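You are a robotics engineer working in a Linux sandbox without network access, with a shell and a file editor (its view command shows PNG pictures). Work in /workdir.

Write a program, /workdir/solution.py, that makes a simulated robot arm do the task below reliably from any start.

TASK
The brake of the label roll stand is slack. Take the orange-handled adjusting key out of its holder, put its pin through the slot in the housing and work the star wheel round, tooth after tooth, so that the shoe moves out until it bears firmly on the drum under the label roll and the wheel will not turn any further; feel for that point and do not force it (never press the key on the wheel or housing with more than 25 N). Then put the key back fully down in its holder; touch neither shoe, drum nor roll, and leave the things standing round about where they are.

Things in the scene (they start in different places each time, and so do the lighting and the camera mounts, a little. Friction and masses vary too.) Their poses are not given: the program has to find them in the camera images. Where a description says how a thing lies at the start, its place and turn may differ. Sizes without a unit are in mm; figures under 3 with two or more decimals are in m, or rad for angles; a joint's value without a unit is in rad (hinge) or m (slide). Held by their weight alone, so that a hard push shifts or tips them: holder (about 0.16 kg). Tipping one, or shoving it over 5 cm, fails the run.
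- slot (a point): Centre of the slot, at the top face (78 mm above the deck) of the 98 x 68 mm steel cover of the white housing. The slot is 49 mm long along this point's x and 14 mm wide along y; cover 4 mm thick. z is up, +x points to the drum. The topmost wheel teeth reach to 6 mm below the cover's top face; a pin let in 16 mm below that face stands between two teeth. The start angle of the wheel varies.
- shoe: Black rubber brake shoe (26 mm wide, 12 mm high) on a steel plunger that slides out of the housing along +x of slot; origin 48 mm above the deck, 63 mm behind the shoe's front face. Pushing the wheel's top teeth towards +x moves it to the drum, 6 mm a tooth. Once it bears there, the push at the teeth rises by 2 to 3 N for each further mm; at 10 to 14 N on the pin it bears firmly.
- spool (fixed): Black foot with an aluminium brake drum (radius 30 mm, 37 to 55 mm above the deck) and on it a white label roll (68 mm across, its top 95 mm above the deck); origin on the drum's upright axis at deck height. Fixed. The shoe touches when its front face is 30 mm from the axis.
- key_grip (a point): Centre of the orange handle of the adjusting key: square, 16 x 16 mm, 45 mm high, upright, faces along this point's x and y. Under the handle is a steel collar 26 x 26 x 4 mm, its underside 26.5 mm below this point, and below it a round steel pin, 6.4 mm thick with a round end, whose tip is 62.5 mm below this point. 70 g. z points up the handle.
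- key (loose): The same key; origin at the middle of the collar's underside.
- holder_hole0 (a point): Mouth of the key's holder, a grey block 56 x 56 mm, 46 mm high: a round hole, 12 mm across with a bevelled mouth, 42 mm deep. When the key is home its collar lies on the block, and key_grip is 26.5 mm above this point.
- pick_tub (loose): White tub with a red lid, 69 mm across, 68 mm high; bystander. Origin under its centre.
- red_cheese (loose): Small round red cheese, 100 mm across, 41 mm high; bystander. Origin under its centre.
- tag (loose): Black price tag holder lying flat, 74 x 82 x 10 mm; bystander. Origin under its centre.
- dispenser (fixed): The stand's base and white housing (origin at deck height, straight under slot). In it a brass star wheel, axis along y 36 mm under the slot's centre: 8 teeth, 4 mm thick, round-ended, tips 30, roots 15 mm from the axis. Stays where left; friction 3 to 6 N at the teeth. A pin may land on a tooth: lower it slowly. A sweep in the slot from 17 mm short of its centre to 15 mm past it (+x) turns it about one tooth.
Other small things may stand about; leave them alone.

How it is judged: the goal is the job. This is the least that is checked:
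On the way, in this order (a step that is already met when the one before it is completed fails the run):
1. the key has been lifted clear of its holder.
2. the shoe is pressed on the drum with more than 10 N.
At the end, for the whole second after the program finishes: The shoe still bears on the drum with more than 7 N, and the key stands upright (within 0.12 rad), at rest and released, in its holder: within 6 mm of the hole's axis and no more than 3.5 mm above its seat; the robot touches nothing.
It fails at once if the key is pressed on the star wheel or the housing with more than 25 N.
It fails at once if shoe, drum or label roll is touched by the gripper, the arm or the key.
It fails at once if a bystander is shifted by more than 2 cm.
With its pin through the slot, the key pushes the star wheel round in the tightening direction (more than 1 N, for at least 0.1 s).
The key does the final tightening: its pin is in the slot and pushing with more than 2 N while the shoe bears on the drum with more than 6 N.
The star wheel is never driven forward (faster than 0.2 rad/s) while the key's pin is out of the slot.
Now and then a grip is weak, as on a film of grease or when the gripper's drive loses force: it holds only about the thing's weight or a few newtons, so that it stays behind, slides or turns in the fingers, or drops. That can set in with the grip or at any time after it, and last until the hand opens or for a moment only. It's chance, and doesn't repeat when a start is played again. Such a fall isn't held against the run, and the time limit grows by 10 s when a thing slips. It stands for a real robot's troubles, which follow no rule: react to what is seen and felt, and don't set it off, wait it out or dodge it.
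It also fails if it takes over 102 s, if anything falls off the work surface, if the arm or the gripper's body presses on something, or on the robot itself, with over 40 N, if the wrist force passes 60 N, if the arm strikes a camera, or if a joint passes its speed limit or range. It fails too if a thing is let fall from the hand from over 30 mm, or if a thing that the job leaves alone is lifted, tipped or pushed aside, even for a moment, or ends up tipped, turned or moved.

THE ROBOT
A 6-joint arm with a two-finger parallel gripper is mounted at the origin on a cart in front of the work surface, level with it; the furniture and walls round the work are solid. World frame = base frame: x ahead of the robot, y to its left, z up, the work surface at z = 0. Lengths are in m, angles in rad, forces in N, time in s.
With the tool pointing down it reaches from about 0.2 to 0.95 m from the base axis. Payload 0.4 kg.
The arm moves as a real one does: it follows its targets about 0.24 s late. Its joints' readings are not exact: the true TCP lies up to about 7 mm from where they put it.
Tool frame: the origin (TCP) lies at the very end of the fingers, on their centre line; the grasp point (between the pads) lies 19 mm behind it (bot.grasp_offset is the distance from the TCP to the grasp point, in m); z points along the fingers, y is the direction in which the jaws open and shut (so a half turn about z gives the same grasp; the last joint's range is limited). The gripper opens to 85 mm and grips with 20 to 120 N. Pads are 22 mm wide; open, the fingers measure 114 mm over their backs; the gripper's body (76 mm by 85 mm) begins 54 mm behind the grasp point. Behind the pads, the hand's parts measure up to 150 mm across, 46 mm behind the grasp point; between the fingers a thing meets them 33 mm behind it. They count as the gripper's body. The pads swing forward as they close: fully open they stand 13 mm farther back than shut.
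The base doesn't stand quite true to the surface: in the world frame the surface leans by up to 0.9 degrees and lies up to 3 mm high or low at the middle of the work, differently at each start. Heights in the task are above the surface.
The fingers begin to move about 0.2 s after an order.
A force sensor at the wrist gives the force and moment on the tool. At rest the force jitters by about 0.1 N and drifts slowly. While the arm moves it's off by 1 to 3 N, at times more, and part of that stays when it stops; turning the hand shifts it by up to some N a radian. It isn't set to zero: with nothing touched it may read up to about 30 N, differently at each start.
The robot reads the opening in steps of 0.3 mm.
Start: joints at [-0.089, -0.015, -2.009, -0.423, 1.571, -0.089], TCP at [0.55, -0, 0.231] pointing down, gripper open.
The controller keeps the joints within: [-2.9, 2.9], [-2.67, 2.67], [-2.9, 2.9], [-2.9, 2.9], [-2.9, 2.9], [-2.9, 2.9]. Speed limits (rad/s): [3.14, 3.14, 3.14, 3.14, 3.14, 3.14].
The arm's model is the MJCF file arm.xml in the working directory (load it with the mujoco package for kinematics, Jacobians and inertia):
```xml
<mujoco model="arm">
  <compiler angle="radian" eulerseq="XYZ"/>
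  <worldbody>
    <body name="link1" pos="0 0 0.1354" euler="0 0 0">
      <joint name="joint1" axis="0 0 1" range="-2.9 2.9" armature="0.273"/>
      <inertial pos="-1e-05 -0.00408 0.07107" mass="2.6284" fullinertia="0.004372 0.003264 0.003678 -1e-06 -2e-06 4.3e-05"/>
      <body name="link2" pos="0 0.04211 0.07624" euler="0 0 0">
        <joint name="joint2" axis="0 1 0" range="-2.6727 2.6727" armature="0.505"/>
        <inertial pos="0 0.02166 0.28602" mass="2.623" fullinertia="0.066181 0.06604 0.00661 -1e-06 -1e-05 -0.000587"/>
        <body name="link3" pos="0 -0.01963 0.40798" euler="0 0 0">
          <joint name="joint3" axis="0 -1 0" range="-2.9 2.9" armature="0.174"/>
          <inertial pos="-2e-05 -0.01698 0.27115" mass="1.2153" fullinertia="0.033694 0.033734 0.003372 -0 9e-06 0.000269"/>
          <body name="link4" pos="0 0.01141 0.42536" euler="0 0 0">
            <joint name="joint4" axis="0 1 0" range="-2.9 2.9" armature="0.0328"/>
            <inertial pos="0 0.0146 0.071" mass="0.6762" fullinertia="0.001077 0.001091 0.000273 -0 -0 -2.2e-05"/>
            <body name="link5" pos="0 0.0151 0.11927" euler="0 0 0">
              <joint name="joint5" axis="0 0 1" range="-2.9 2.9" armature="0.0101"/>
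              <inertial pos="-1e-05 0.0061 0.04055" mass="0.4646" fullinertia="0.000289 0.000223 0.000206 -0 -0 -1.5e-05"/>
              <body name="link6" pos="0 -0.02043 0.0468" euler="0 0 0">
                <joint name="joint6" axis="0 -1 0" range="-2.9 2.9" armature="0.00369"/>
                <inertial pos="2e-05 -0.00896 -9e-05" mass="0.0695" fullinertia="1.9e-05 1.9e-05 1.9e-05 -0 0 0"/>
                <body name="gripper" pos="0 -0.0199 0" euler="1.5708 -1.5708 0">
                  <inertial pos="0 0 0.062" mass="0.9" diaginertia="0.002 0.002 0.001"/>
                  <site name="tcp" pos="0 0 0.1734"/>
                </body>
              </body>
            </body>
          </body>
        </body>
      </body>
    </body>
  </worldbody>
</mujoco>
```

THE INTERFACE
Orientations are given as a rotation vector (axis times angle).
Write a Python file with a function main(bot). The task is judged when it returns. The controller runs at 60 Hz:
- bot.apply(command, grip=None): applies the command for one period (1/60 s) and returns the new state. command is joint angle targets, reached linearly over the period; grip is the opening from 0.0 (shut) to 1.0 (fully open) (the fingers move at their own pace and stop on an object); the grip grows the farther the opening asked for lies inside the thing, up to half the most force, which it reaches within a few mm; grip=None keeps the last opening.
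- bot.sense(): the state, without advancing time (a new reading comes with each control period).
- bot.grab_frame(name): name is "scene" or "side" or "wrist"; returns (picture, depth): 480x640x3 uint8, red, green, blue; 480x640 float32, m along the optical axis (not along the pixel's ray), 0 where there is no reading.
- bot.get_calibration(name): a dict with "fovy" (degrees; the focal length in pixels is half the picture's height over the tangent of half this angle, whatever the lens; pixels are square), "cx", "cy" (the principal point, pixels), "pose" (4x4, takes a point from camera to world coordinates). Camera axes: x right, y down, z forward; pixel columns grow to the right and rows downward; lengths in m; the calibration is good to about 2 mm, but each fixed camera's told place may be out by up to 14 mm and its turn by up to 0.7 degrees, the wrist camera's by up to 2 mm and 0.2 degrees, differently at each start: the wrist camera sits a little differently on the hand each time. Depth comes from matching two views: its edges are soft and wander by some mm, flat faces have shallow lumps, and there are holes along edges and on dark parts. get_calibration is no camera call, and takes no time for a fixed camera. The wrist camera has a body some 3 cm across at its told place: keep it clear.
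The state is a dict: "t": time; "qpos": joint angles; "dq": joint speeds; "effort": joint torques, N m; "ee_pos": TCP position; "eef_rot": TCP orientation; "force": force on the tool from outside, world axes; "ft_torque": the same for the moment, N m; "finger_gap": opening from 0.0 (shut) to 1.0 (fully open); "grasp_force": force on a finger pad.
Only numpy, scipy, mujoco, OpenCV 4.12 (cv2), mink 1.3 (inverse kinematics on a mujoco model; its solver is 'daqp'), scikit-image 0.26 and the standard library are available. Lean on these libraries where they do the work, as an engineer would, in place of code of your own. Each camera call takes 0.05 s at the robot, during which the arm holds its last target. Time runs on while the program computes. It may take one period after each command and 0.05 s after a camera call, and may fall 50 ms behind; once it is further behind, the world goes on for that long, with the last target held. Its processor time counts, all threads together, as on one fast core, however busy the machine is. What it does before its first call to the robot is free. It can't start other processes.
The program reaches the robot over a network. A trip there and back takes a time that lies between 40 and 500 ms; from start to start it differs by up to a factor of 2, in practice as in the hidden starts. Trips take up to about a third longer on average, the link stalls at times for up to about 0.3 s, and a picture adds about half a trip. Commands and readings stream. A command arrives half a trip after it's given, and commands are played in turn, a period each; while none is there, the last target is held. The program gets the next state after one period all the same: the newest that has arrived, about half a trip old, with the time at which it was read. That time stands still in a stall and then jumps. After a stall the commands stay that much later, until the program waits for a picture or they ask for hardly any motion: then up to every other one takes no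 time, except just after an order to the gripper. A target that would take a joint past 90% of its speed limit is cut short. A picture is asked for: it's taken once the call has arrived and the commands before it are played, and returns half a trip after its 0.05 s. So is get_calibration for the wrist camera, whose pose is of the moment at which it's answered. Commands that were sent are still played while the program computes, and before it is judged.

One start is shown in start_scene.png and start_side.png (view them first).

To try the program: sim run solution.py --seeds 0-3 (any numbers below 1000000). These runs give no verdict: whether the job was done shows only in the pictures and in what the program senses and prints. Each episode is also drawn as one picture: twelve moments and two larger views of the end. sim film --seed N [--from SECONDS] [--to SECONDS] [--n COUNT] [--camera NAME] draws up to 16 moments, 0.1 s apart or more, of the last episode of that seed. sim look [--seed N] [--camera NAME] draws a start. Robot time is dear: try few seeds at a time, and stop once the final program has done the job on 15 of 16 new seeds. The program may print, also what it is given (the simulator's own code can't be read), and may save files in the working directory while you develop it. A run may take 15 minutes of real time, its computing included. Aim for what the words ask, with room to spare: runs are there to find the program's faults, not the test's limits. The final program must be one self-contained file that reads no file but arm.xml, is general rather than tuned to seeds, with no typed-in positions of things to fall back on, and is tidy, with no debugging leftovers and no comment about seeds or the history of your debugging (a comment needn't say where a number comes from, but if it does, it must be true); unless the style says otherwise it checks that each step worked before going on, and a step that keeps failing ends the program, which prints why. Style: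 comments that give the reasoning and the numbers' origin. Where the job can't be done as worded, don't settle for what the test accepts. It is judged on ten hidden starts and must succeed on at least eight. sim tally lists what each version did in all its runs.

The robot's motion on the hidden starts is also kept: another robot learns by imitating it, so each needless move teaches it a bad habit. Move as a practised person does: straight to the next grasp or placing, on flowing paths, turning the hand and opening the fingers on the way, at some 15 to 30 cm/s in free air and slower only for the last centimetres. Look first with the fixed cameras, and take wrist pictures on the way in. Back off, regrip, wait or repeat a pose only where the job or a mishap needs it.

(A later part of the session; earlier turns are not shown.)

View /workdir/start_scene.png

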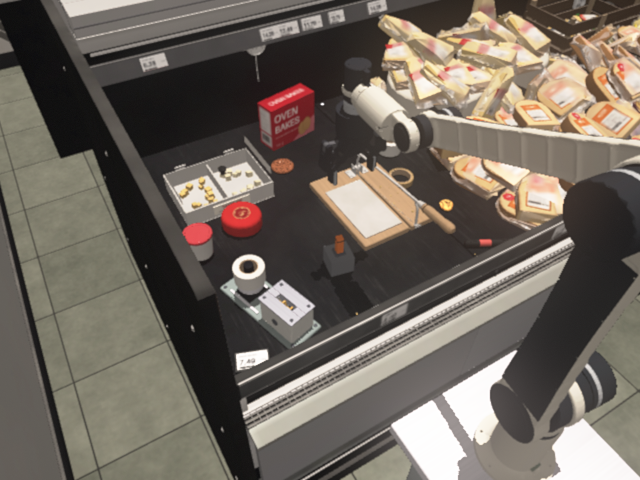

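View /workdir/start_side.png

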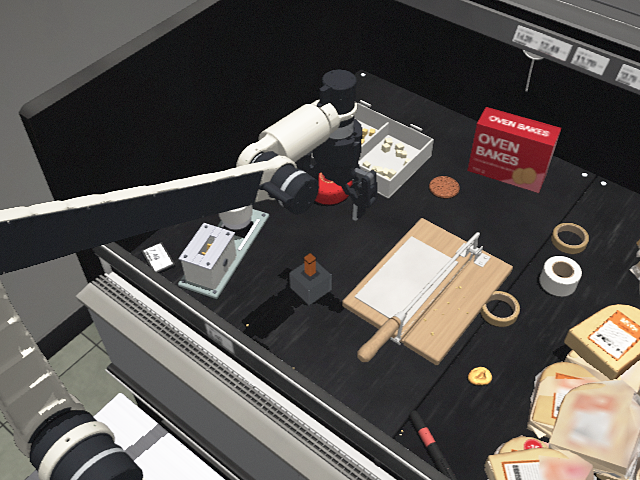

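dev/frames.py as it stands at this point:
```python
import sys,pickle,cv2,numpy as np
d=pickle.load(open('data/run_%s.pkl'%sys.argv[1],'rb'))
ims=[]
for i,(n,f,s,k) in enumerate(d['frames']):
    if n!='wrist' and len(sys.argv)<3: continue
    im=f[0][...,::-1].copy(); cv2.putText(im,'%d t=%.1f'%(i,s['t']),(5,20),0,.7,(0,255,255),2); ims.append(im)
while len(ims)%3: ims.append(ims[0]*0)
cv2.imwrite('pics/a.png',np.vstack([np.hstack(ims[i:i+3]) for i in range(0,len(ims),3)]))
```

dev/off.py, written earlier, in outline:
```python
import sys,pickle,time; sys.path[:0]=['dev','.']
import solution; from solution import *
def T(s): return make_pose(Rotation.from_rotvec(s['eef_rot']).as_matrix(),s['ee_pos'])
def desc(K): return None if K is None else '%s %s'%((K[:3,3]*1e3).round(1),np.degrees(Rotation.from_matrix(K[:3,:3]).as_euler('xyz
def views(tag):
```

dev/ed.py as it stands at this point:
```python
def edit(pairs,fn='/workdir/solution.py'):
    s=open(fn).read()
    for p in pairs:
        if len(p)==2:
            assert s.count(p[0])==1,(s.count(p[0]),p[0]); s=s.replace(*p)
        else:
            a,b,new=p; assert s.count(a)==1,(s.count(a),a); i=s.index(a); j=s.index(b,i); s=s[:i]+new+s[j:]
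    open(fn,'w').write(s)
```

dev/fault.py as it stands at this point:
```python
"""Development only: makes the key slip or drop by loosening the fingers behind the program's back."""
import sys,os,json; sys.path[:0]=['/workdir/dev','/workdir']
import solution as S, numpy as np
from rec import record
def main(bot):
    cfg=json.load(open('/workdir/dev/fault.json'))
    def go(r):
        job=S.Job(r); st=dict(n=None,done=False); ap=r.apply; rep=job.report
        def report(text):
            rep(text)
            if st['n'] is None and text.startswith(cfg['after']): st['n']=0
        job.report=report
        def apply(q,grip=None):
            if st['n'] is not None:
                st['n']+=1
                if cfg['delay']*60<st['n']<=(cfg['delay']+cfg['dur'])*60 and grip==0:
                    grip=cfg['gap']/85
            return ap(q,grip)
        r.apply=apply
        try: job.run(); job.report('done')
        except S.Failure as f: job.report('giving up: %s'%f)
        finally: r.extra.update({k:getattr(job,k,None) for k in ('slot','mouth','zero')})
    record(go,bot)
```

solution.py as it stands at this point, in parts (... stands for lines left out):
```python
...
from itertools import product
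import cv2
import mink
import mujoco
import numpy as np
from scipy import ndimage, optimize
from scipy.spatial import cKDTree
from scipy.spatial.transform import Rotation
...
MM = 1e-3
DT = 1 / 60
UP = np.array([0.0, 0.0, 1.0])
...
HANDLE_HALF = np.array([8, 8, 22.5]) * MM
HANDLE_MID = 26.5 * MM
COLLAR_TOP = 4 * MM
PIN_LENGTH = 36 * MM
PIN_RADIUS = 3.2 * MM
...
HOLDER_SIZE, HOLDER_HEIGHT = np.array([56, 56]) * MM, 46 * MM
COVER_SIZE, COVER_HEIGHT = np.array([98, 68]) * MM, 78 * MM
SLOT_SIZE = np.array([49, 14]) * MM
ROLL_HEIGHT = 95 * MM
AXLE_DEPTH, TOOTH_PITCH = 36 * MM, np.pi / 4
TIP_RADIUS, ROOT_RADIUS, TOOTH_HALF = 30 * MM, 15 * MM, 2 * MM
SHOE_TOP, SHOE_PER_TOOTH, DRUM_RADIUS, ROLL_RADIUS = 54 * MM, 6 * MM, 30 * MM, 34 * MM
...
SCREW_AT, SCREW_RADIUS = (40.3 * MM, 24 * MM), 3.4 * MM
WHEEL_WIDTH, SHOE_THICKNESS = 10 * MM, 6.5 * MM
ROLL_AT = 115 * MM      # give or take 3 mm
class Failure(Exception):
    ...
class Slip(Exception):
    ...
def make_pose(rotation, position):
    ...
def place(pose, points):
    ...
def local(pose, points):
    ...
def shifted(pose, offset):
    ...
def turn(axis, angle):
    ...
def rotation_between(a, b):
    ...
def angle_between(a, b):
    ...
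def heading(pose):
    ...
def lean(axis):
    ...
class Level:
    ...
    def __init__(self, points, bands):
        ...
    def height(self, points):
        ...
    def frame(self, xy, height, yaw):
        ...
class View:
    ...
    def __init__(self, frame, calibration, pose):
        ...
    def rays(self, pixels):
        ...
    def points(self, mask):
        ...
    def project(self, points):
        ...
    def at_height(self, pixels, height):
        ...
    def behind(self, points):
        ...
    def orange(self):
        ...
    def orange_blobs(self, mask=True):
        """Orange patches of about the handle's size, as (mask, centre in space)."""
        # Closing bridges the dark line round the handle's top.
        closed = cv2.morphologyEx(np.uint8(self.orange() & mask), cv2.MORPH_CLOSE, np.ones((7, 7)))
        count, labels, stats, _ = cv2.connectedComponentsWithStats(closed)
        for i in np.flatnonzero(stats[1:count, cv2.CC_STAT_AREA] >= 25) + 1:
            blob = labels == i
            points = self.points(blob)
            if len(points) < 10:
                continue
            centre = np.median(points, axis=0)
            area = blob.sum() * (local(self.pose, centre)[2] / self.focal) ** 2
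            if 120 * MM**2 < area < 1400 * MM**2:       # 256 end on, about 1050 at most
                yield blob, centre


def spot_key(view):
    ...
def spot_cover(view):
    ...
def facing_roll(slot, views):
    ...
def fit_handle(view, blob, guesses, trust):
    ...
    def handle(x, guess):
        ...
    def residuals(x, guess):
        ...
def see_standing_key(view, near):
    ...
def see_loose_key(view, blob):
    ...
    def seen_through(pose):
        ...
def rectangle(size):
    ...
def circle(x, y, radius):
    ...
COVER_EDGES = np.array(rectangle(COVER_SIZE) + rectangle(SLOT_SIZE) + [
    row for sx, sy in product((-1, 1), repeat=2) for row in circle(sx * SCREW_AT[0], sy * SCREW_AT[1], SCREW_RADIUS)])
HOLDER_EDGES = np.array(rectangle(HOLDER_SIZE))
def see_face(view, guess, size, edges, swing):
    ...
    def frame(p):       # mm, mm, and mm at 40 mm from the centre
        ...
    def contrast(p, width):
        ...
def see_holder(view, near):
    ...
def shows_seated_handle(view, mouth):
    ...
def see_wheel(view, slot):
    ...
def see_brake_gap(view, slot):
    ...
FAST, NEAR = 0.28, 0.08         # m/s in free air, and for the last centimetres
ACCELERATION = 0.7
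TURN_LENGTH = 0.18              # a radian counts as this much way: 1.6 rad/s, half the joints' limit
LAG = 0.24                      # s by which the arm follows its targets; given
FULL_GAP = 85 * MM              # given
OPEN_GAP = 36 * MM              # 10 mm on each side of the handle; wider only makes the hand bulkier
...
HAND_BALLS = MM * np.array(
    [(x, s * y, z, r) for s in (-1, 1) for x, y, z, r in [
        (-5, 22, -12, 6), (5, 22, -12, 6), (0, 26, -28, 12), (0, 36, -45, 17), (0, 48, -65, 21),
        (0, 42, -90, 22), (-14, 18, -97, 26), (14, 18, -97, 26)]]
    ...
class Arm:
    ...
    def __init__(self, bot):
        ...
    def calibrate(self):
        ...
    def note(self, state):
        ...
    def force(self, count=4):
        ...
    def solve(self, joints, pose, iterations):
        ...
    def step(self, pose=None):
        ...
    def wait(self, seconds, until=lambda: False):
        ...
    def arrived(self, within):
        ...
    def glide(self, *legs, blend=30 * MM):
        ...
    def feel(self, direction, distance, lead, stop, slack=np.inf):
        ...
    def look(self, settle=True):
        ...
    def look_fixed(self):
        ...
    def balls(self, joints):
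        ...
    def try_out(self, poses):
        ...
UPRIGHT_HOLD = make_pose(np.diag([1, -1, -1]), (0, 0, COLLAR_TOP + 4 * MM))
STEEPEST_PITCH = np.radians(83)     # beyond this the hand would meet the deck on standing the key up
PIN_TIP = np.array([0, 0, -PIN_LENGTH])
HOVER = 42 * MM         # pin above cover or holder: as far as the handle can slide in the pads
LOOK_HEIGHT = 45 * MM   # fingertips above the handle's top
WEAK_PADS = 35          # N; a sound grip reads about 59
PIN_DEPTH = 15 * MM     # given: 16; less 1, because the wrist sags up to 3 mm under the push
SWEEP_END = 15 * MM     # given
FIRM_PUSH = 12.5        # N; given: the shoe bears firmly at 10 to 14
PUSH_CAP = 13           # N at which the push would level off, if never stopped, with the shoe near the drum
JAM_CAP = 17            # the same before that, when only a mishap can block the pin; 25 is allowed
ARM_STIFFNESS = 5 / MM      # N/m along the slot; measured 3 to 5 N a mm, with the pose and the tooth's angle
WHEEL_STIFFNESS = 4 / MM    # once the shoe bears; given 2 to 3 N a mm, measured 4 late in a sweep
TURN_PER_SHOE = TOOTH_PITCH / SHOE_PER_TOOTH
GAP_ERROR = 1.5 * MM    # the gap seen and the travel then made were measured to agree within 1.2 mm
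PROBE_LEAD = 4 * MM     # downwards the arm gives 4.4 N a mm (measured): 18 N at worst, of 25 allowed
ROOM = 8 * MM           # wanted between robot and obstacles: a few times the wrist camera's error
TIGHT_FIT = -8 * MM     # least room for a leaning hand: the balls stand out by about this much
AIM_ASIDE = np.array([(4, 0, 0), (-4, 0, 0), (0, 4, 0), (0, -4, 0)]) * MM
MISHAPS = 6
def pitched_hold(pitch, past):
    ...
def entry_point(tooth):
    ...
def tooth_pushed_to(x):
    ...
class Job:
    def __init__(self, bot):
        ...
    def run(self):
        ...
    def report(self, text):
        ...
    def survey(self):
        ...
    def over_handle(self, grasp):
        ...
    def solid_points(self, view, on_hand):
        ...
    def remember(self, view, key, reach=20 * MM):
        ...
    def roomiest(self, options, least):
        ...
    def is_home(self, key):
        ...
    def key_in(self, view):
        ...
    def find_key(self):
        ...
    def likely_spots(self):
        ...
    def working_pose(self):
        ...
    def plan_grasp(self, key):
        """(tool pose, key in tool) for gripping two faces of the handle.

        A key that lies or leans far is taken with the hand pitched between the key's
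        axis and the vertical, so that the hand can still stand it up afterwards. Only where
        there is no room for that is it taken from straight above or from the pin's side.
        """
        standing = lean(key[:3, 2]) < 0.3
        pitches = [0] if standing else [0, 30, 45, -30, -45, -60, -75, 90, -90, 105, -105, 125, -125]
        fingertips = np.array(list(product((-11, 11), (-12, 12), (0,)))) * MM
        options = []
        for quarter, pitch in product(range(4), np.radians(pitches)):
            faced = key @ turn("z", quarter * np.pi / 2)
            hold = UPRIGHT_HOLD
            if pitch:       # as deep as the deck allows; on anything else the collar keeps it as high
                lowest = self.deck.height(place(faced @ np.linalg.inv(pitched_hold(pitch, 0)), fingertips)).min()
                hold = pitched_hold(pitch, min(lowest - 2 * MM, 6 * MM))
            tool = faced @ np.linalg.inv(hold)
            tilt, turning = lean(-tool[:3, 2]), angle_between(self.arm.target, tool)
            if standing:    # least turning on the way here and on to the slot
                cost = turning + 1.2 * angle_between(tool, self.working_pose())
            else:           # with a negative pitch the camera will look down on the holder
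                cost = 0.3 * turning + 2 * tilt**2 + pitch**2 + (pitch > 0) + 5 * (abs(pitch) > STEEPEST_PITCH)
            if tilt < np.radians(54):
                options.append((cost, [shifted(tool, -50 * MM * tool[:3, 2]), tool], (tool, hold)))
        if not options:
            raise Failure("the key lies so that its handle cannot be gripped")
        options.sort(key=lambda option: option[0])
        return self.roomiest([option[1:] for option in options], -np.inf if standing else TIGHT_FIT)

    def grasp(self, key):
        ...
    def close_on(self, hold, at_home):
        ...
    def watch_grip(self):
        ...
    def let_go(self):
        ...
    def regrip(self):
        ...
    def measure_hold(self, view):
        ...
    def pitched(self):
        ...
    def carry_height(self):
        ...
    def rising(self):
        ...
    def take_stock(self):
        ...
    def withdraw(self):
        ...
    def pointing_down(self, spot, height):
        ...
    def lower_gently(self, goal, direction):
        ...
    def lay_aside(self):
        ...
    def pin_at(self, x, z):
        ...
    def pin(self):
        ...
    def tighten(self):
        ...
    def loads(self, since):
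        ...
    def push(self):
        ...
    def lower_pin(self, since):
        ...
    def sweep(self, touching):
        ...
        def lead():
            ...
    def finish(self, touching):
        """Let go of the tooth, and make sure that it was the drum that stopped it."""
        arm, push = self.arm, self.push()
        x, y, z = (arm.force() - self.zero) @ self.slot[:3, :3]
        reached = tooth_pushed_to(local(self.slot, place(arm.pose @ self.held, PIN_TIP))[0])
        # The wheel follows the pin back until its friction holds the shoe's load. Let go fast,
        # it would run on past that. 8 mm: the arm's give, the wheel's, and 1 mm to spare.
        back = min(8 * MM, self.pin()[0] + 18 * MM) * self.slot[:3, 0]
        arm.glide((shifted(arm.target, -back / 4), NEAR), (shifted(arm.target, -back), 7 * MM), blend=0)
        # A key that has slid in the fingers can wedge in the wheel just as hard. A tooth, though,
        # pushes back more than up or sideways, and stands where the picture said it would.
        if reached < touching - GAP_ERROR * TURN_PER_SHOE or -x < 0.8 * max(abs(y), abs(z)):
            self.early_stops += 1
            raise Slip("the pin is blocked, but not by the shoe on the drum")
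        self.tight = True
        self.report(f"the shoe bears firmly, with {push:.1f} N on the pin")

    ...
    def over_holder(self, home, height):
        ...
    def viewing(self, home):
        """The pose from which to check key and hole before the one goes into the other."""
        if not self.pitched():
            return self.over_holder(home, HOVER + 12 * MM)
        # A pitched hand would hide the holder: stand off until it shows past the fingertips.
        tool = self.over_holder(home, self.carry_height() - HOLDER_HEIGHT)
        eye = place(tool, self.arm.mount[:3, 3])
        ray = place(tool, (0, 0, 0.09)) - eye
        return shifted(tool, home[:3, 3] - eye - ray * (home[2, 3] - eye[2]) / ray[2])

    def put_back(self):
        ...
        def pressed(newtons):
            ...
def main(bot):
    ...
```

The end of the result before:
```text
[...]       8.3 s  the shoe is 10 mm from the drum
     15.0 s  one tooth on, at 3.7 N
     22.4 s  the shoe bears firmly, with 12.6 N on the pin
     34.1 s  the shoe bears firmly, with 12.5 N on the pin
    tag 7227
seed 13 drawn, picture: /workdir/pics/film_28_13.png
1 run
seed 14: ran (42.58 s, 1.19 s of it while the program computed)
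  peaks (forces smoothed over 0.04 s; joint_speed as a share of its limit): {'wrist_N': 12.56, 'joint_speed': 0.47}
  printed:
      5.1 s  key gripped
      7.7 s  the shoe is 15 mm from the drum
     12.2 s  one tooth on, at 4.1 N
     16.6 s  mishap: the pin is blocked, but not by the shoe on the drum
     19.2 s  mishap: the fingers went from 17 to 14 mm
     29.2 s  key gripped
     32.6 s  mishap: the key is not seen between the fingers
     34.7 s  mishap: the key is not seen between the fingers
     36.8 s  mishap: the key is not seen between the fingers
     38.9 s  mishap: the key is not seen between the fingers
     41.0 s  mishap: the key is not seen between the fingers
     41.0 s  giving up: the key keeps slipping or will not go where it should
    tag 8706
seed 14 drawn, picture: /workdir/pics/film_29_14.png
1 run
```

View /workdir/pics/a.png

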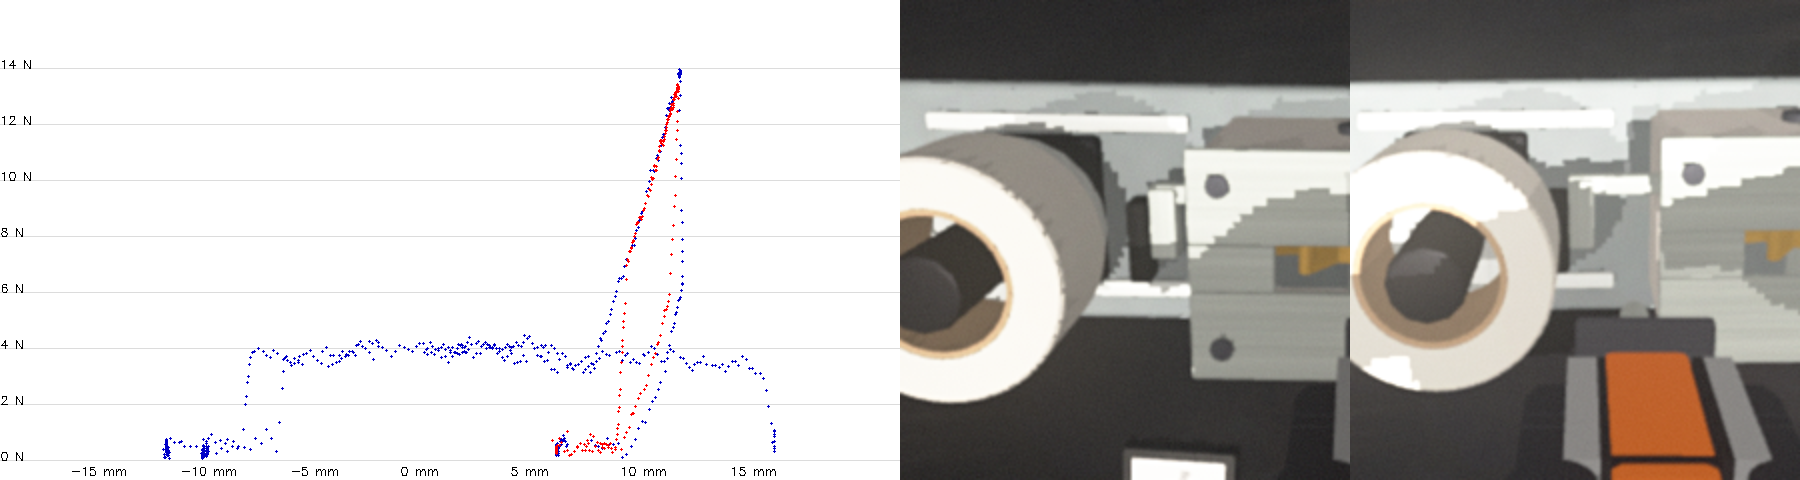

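```bash
cd /workdir; cp data/run_8706.pkl data/run_drop4.pkl; python dev/frames.py drop4
```

View /workdir/pics/a.png

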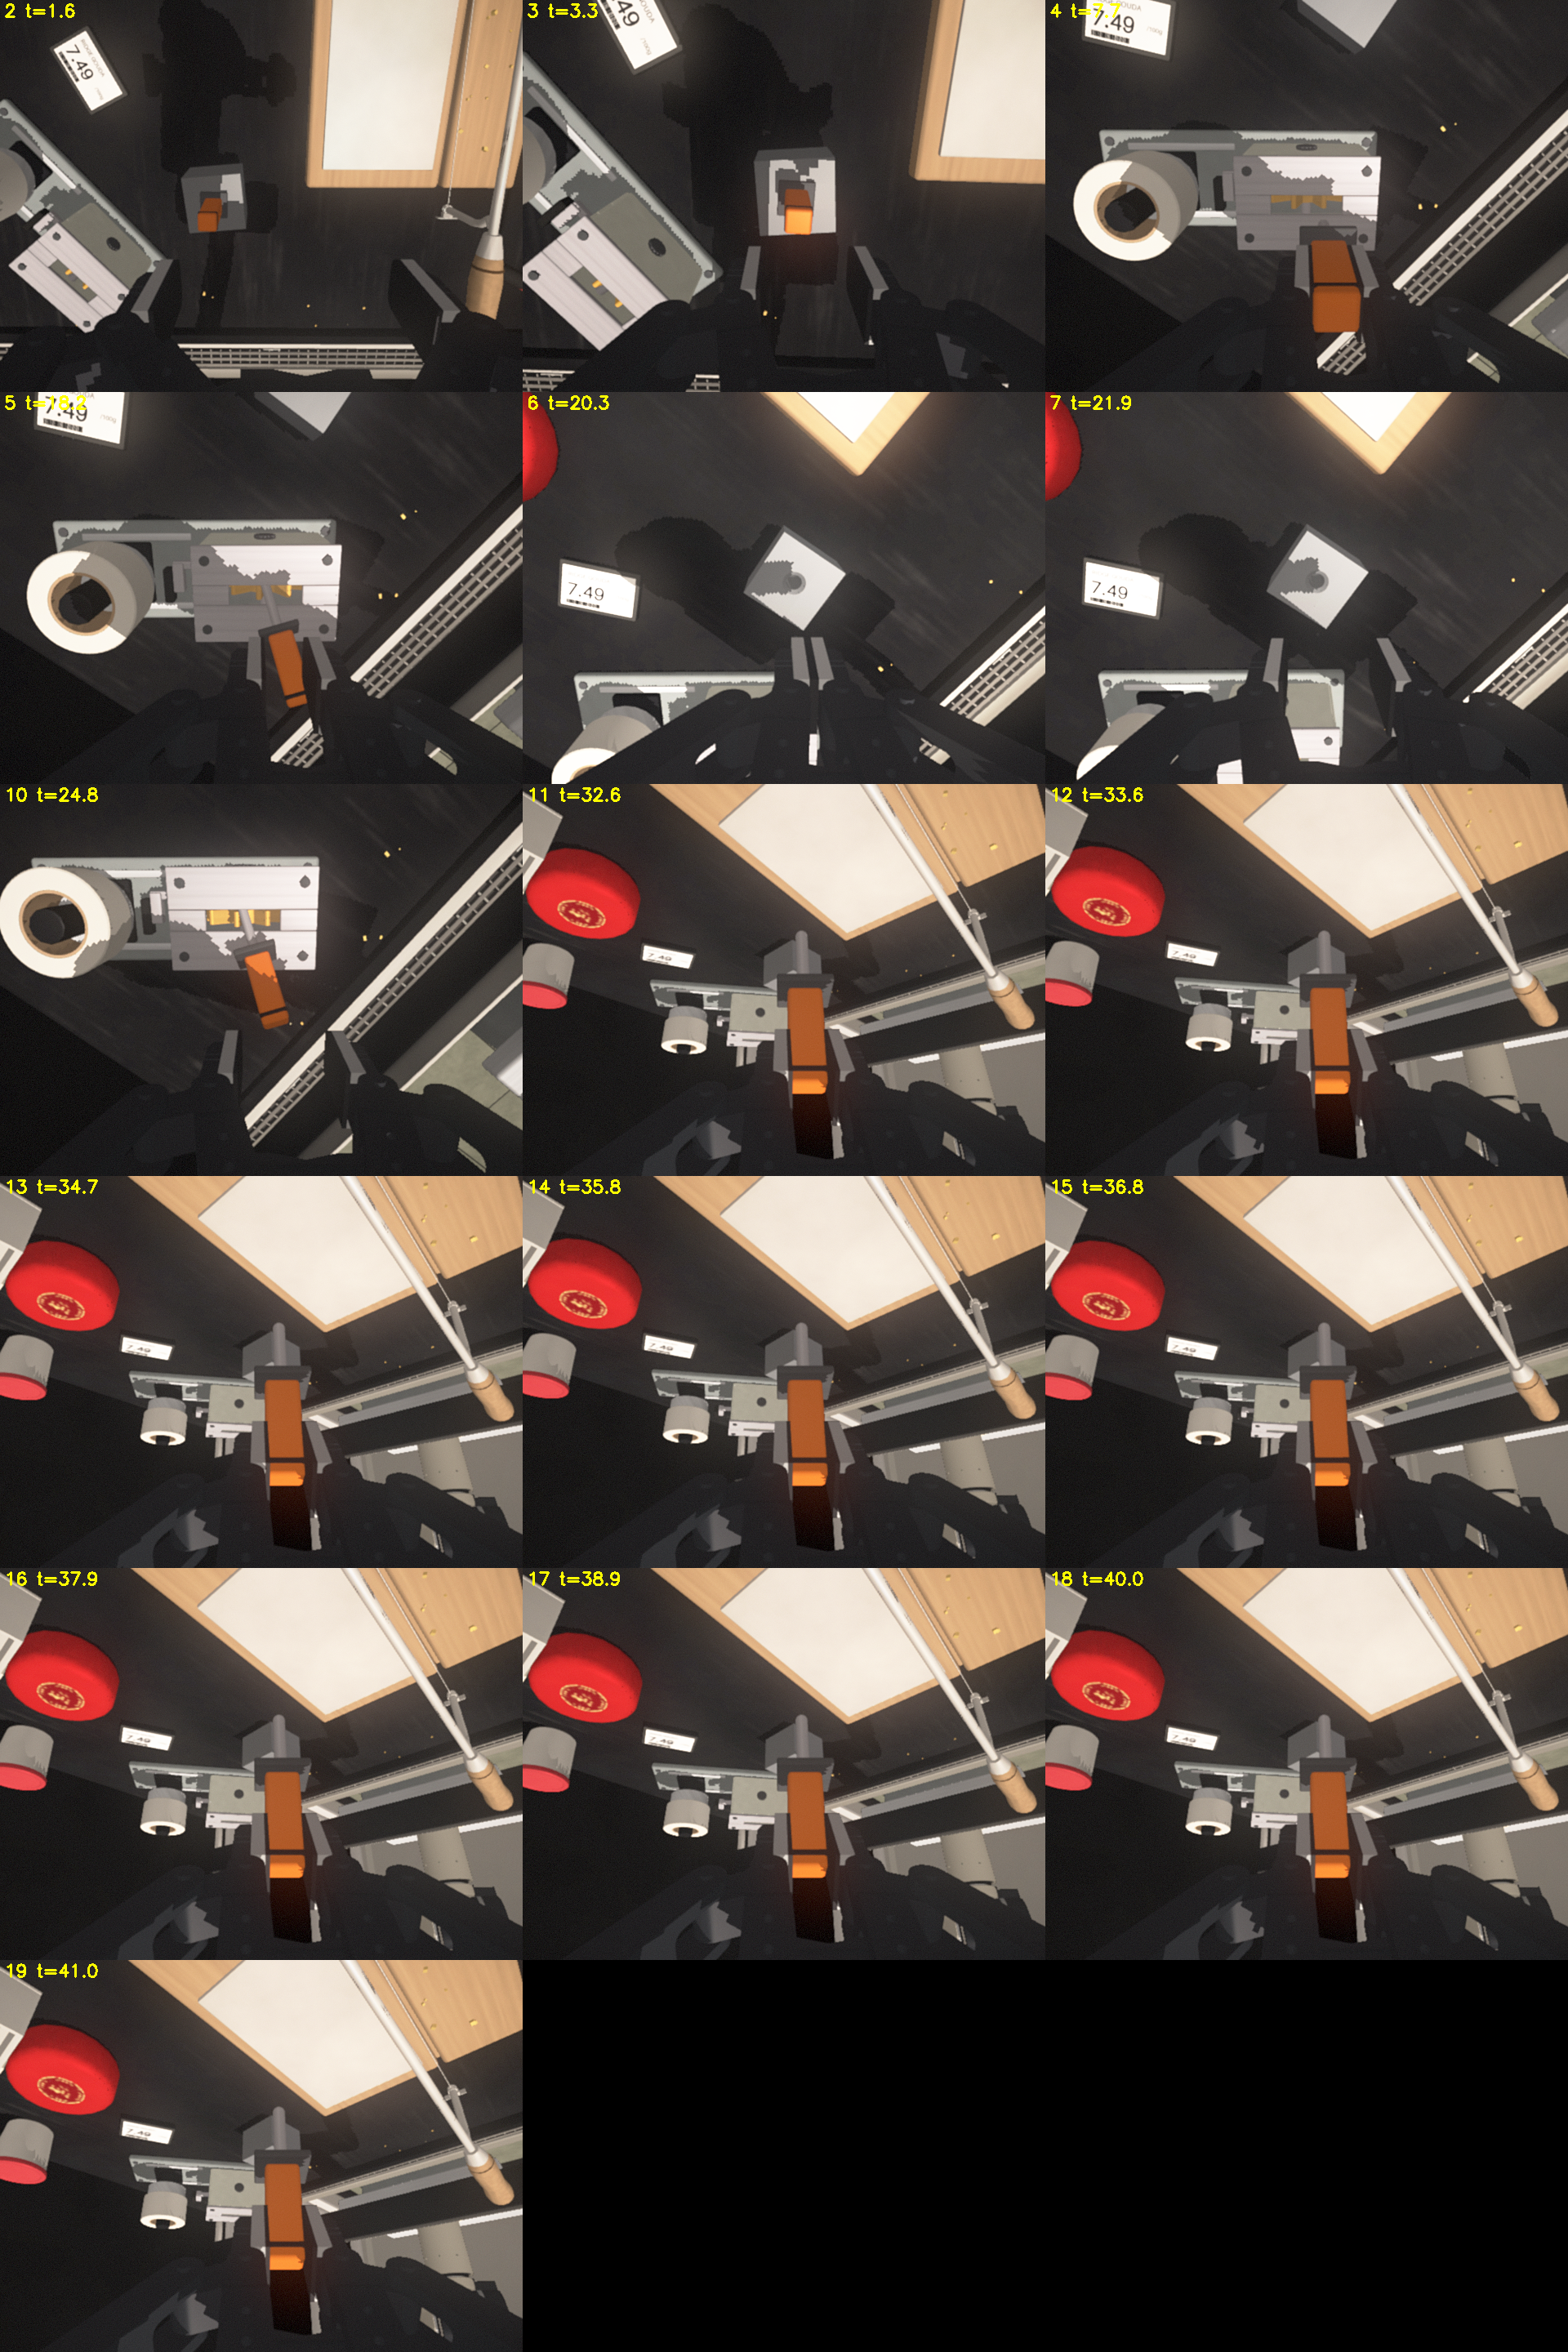

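```bash
cd /workdir; cat > dev/t10.py <<'E'
from off import *
d,V,S=views('drop4'); ims=[]
v=V[10]
for b,c in v.orange_blobs():
    K=see_loose_key(v,b); print(c,desc(K),K is not None and np.degrees(lean(K[:3,2])))
    if K is not None: ims.append(draw(v,K,r=100,z=3)); K0=K
L=d['log']; i=[k for k,l in enumerate(L) if l[2]['grasp_force']>30 and l[2]['t']>26][0]; H=np.linalg.inv(T(L[i][2]))@K0; print('planned',desc(H),H[:3,2])
v=V[11]; o=v.orange(); print(o.sum(), o.sum()*(np.median(v.depth[o])/v.focal)**2*1e6)
for b,c in v.orange_blobs():
    print(local(S[11],c),b.sum())
    for p in (30,45):
        K,m=fit_handle(v,b,[S[11]@pitched_hold(np.radians(p),.006)@turn('y',a) for a in (-.3,0,.3)],np.array([.05,10,.2])); print(desc(np.linalg.inv(S[11])@K),m)
    ims.append(draw(v,K,r=100,z=3))
print(desc(see_holder(v,d['extra']['mouth'][:3,3])),desc(d['extra']['mouth']),v.deck.abc)
cv2.imwrite('pics/a.png',np.hstack(ims))
E
OMP_NUM_THREADS=1 python dev/t10.py
```

View /workdir/pics/a.png

```text
[0.462 0.195 0.06 ] None False
[0.415 0.205 0.113] [431.8 195.1  92. ] [  7.9 -54.6 -41.9] 54.95938220518017
planned [20.4  0.2 14.2] [180.  45.   0.] [-0.707 -0.001 -0.707]
6087 719.6582553945914
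[ 0.034 -0.211  0.215] 1120
[  22.4 -207.9  248. ] [176.3 -29.8 -12.1] 0.002156167643717394
[  23.4 -207.   247.8] [177.9 -28.1 -20. ] 0.0016826742336930652
[ 0.006  0.001 -0.008] 6077
[19.3  0.9 20.1] [-177.1   39.3    0.7] 0.00244456987108792
[19.3  0.9 20.1] [-176.9   39.3    0.9] 0.002447396823964123
None [515.4  51.8  48.9] [-0.1 -0.7 -0.8] [ 0.012 -0.    -0.002]
```

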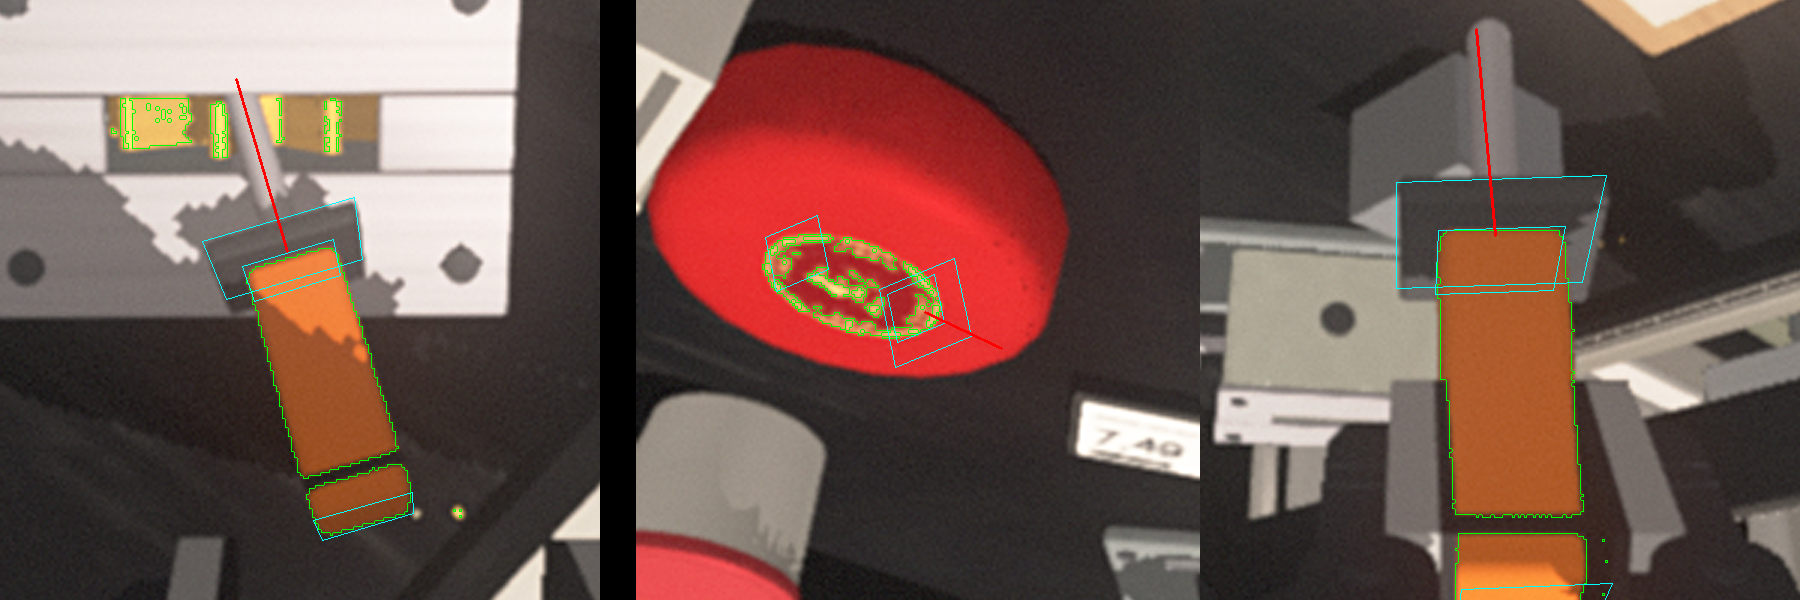

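```bash
cd /workdir; python - <<'E'
import sys; sys.path.insert(0,'dev')
from ed import edit
edit([
("        # Closing bridges","        count, labels",'''        orange = self.orange() & mask
        depths = self.depth[orange & (self.depth > 0)]
        if len(depths) < 10:
            return
        # Closing bridges the dark line, about 2 mm wide, round the handle's top.
        bridge = int(np.clip(3 * MM * self.focal / np.percentile(depths, 20), 5, 13)) | 1
        closed = cv2.morphologyEx(np.uint8(orange), cv2.MORPH_CLOSE, np.ones((bridge, bridge)))
'''),
("        # A pitched hand would hide","        return shifted(tool, home[:3, 3] - eye",'''        # A pitched hand would hide the holder: stand off until it shows past the fingertips,
        # or beside the pin if that points to the camera's side.
        tool = self.over_holder(home, self.carry_height() - HOLDER_HEIGHT)
        eye = place(tool, self.arm.mount[:3, 3])
        ray = place(tool, (0, 0, 0.09) if self.held[0, 2] > 0 else (0.06, 0.045, 0.09)) - eye
'''),
("pitch**2 + (pitch > 0) +","pitch**2 + 1.5 * (pitch > 0) +"),
('''        # The wheel follows the pin back until its friction holds the shoe's load. Let go fast,
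        # it would run on past that. 8 mm''','''        # The wheel follows the pin back until its friction holds the shoe's load; let it go
        # gently, so that it cannot run on past that. 8 mm'''),
("8 mm: the arm's give, the wheel's, and 1 mm to spare.","8 mm covers the arm's give and the wheel's."),
])
E
OMP_NUM_THREADS=1 python dev/t10.py | tail -4;  sim run dev/fault.py --seeds 14,16
echo '{"after":"the shoe bears","delay":0.9,"dur":0.07,"gap":16.3}' > dev/fault.json; sim run dev/fault.py --seeds 17
echo '{"after":"key gripped","delay":0.0,"dur":0.3,"gap":15.8}' > dev/fault.json; sim run dev/fault.py --seeds 18
```

```text
[ 0.006  0.001 -0.008] 6137
[19.3  0.9 20.1] [-177.8   39.2   -0.3] 0.0024356814220371065
[19.3  0.9 20.1] [-177.3   39.1    0.3] 0.0024468961136802927
None [515.4  51.8  48.9] [-0.1 -0.7 -0.8] [ 0.012 -0.    -0.002]
seed 14: ran (41.55 s, 0.88 s of it while the program computed)
  peaks (forces smoothed over 0.04 s; joint_speed as a share of its limit): {'wrist_N': 13.19, 'joint_speed': 0.47}
  printed:
      5.2 s  key gripped
      7.8 s  the shoe is 15 mm from the drum
     12.3 s  one tooth on, at 4.1 N
     16.9 s  mishap: the pin is blocked, but not by the shoe on the drum
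     19.4 s  mishap: the fingers went from 17 to 14 mm
     29.4 s  key gripped
     32.4 s  mishap: the key is not seen between the fingers
     34.2 s  mishap: the key is not seen between the fingers
     36.2 s  mishap: the key is not seen between the fingers
     38.1 s  mishap: the key is not seen between the fingers
     40.0 s  mishap: the key is not seen between the fingers
     40.0 s  giving up: the key keeps slipping or will not go where it should
    tag 8706
seed 16: ran (65.74 s, 1.36 s of it while the program computed)
  peaks (forces smoothed over 0.04 s; joint_speed as a share of its limit): {'wrist_N': 20.96, 'joint_speed': 0.49}
  printed:
      6.8 s  key gripped
      9.7 s  the shoe is 19 mm from the drum
     15.3 s  one tooth on, at 4.0 N
     20.6 s  one tooth on, at 7.8 N
     28.0 s  mishap: the pin dragged on the teeth
     36.2 s  key let go in its holder
     39.7 s  key gripped
     42.7 s  the shoe is 9 mm from the drum
     50.0 s  one tooth on, at 4.0 N
     55.9 s  the shoe bears firmly, with 12.5 N on the pin
     62.5 s  key let go in its holder
     64.0 s  done
    tag 4738
seed 14 drawn, picture: /workdir/pics/film_31_14.png
seed 16 drawn, picture: /workdir/pics/film_31_16.png
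2 run
seed 17: ran (36.09 s, 0.69 s of it while the program computed)
  peaks (forces smoothed over 0.04 s; joint_speed as a share of its limit): {'wrist_N': 12.67, 'joint_speed': 0.43}
  printed:
      5.1 s  key gripped
      8.1 s  the shoe is 12 mm from the drum
     13.7 s  one tooth on, at 4.1 N
     18.6 s  one tooth on, at 8.6 N
     27.2 s  the shoe bears firmly, with 12.6 N on the pin
     33.1 s  key let go in its holder
     34.5 s  done
    tag 6696
seed 17 drawn, picture: /workdir/pics/film_32_17.png
1 run
seed 18: ran (38.21 s, 0.53 s of it while the program computed)
  peaks (forces smoothed over 0.04 s; joint_speed as a share of its limit): {'wrist_N': 15.14, 'joint_speed': 0.46}
  printed:
      5.5 s  key gripped
      5.9 s  mishap: the grip has fallen to 16 N
      9.7 s  key gripped
     12.2 s  the shoe is 17 mm from the drum
     16.3 s  one tooth on, at 4.3 N
     20.3 s  one tooth on, at 4.6 N
     24.4 s  one tooth on, at 4.0 N
     29.6 s  the shoe bears firmly, with 12.6 N on the pin
     35.2 s  key let go in its holder
     36.6 s  done
    tag 9838
seed 18 drawn, picture: /workdir/pics/film_33_18.png
1 run
```

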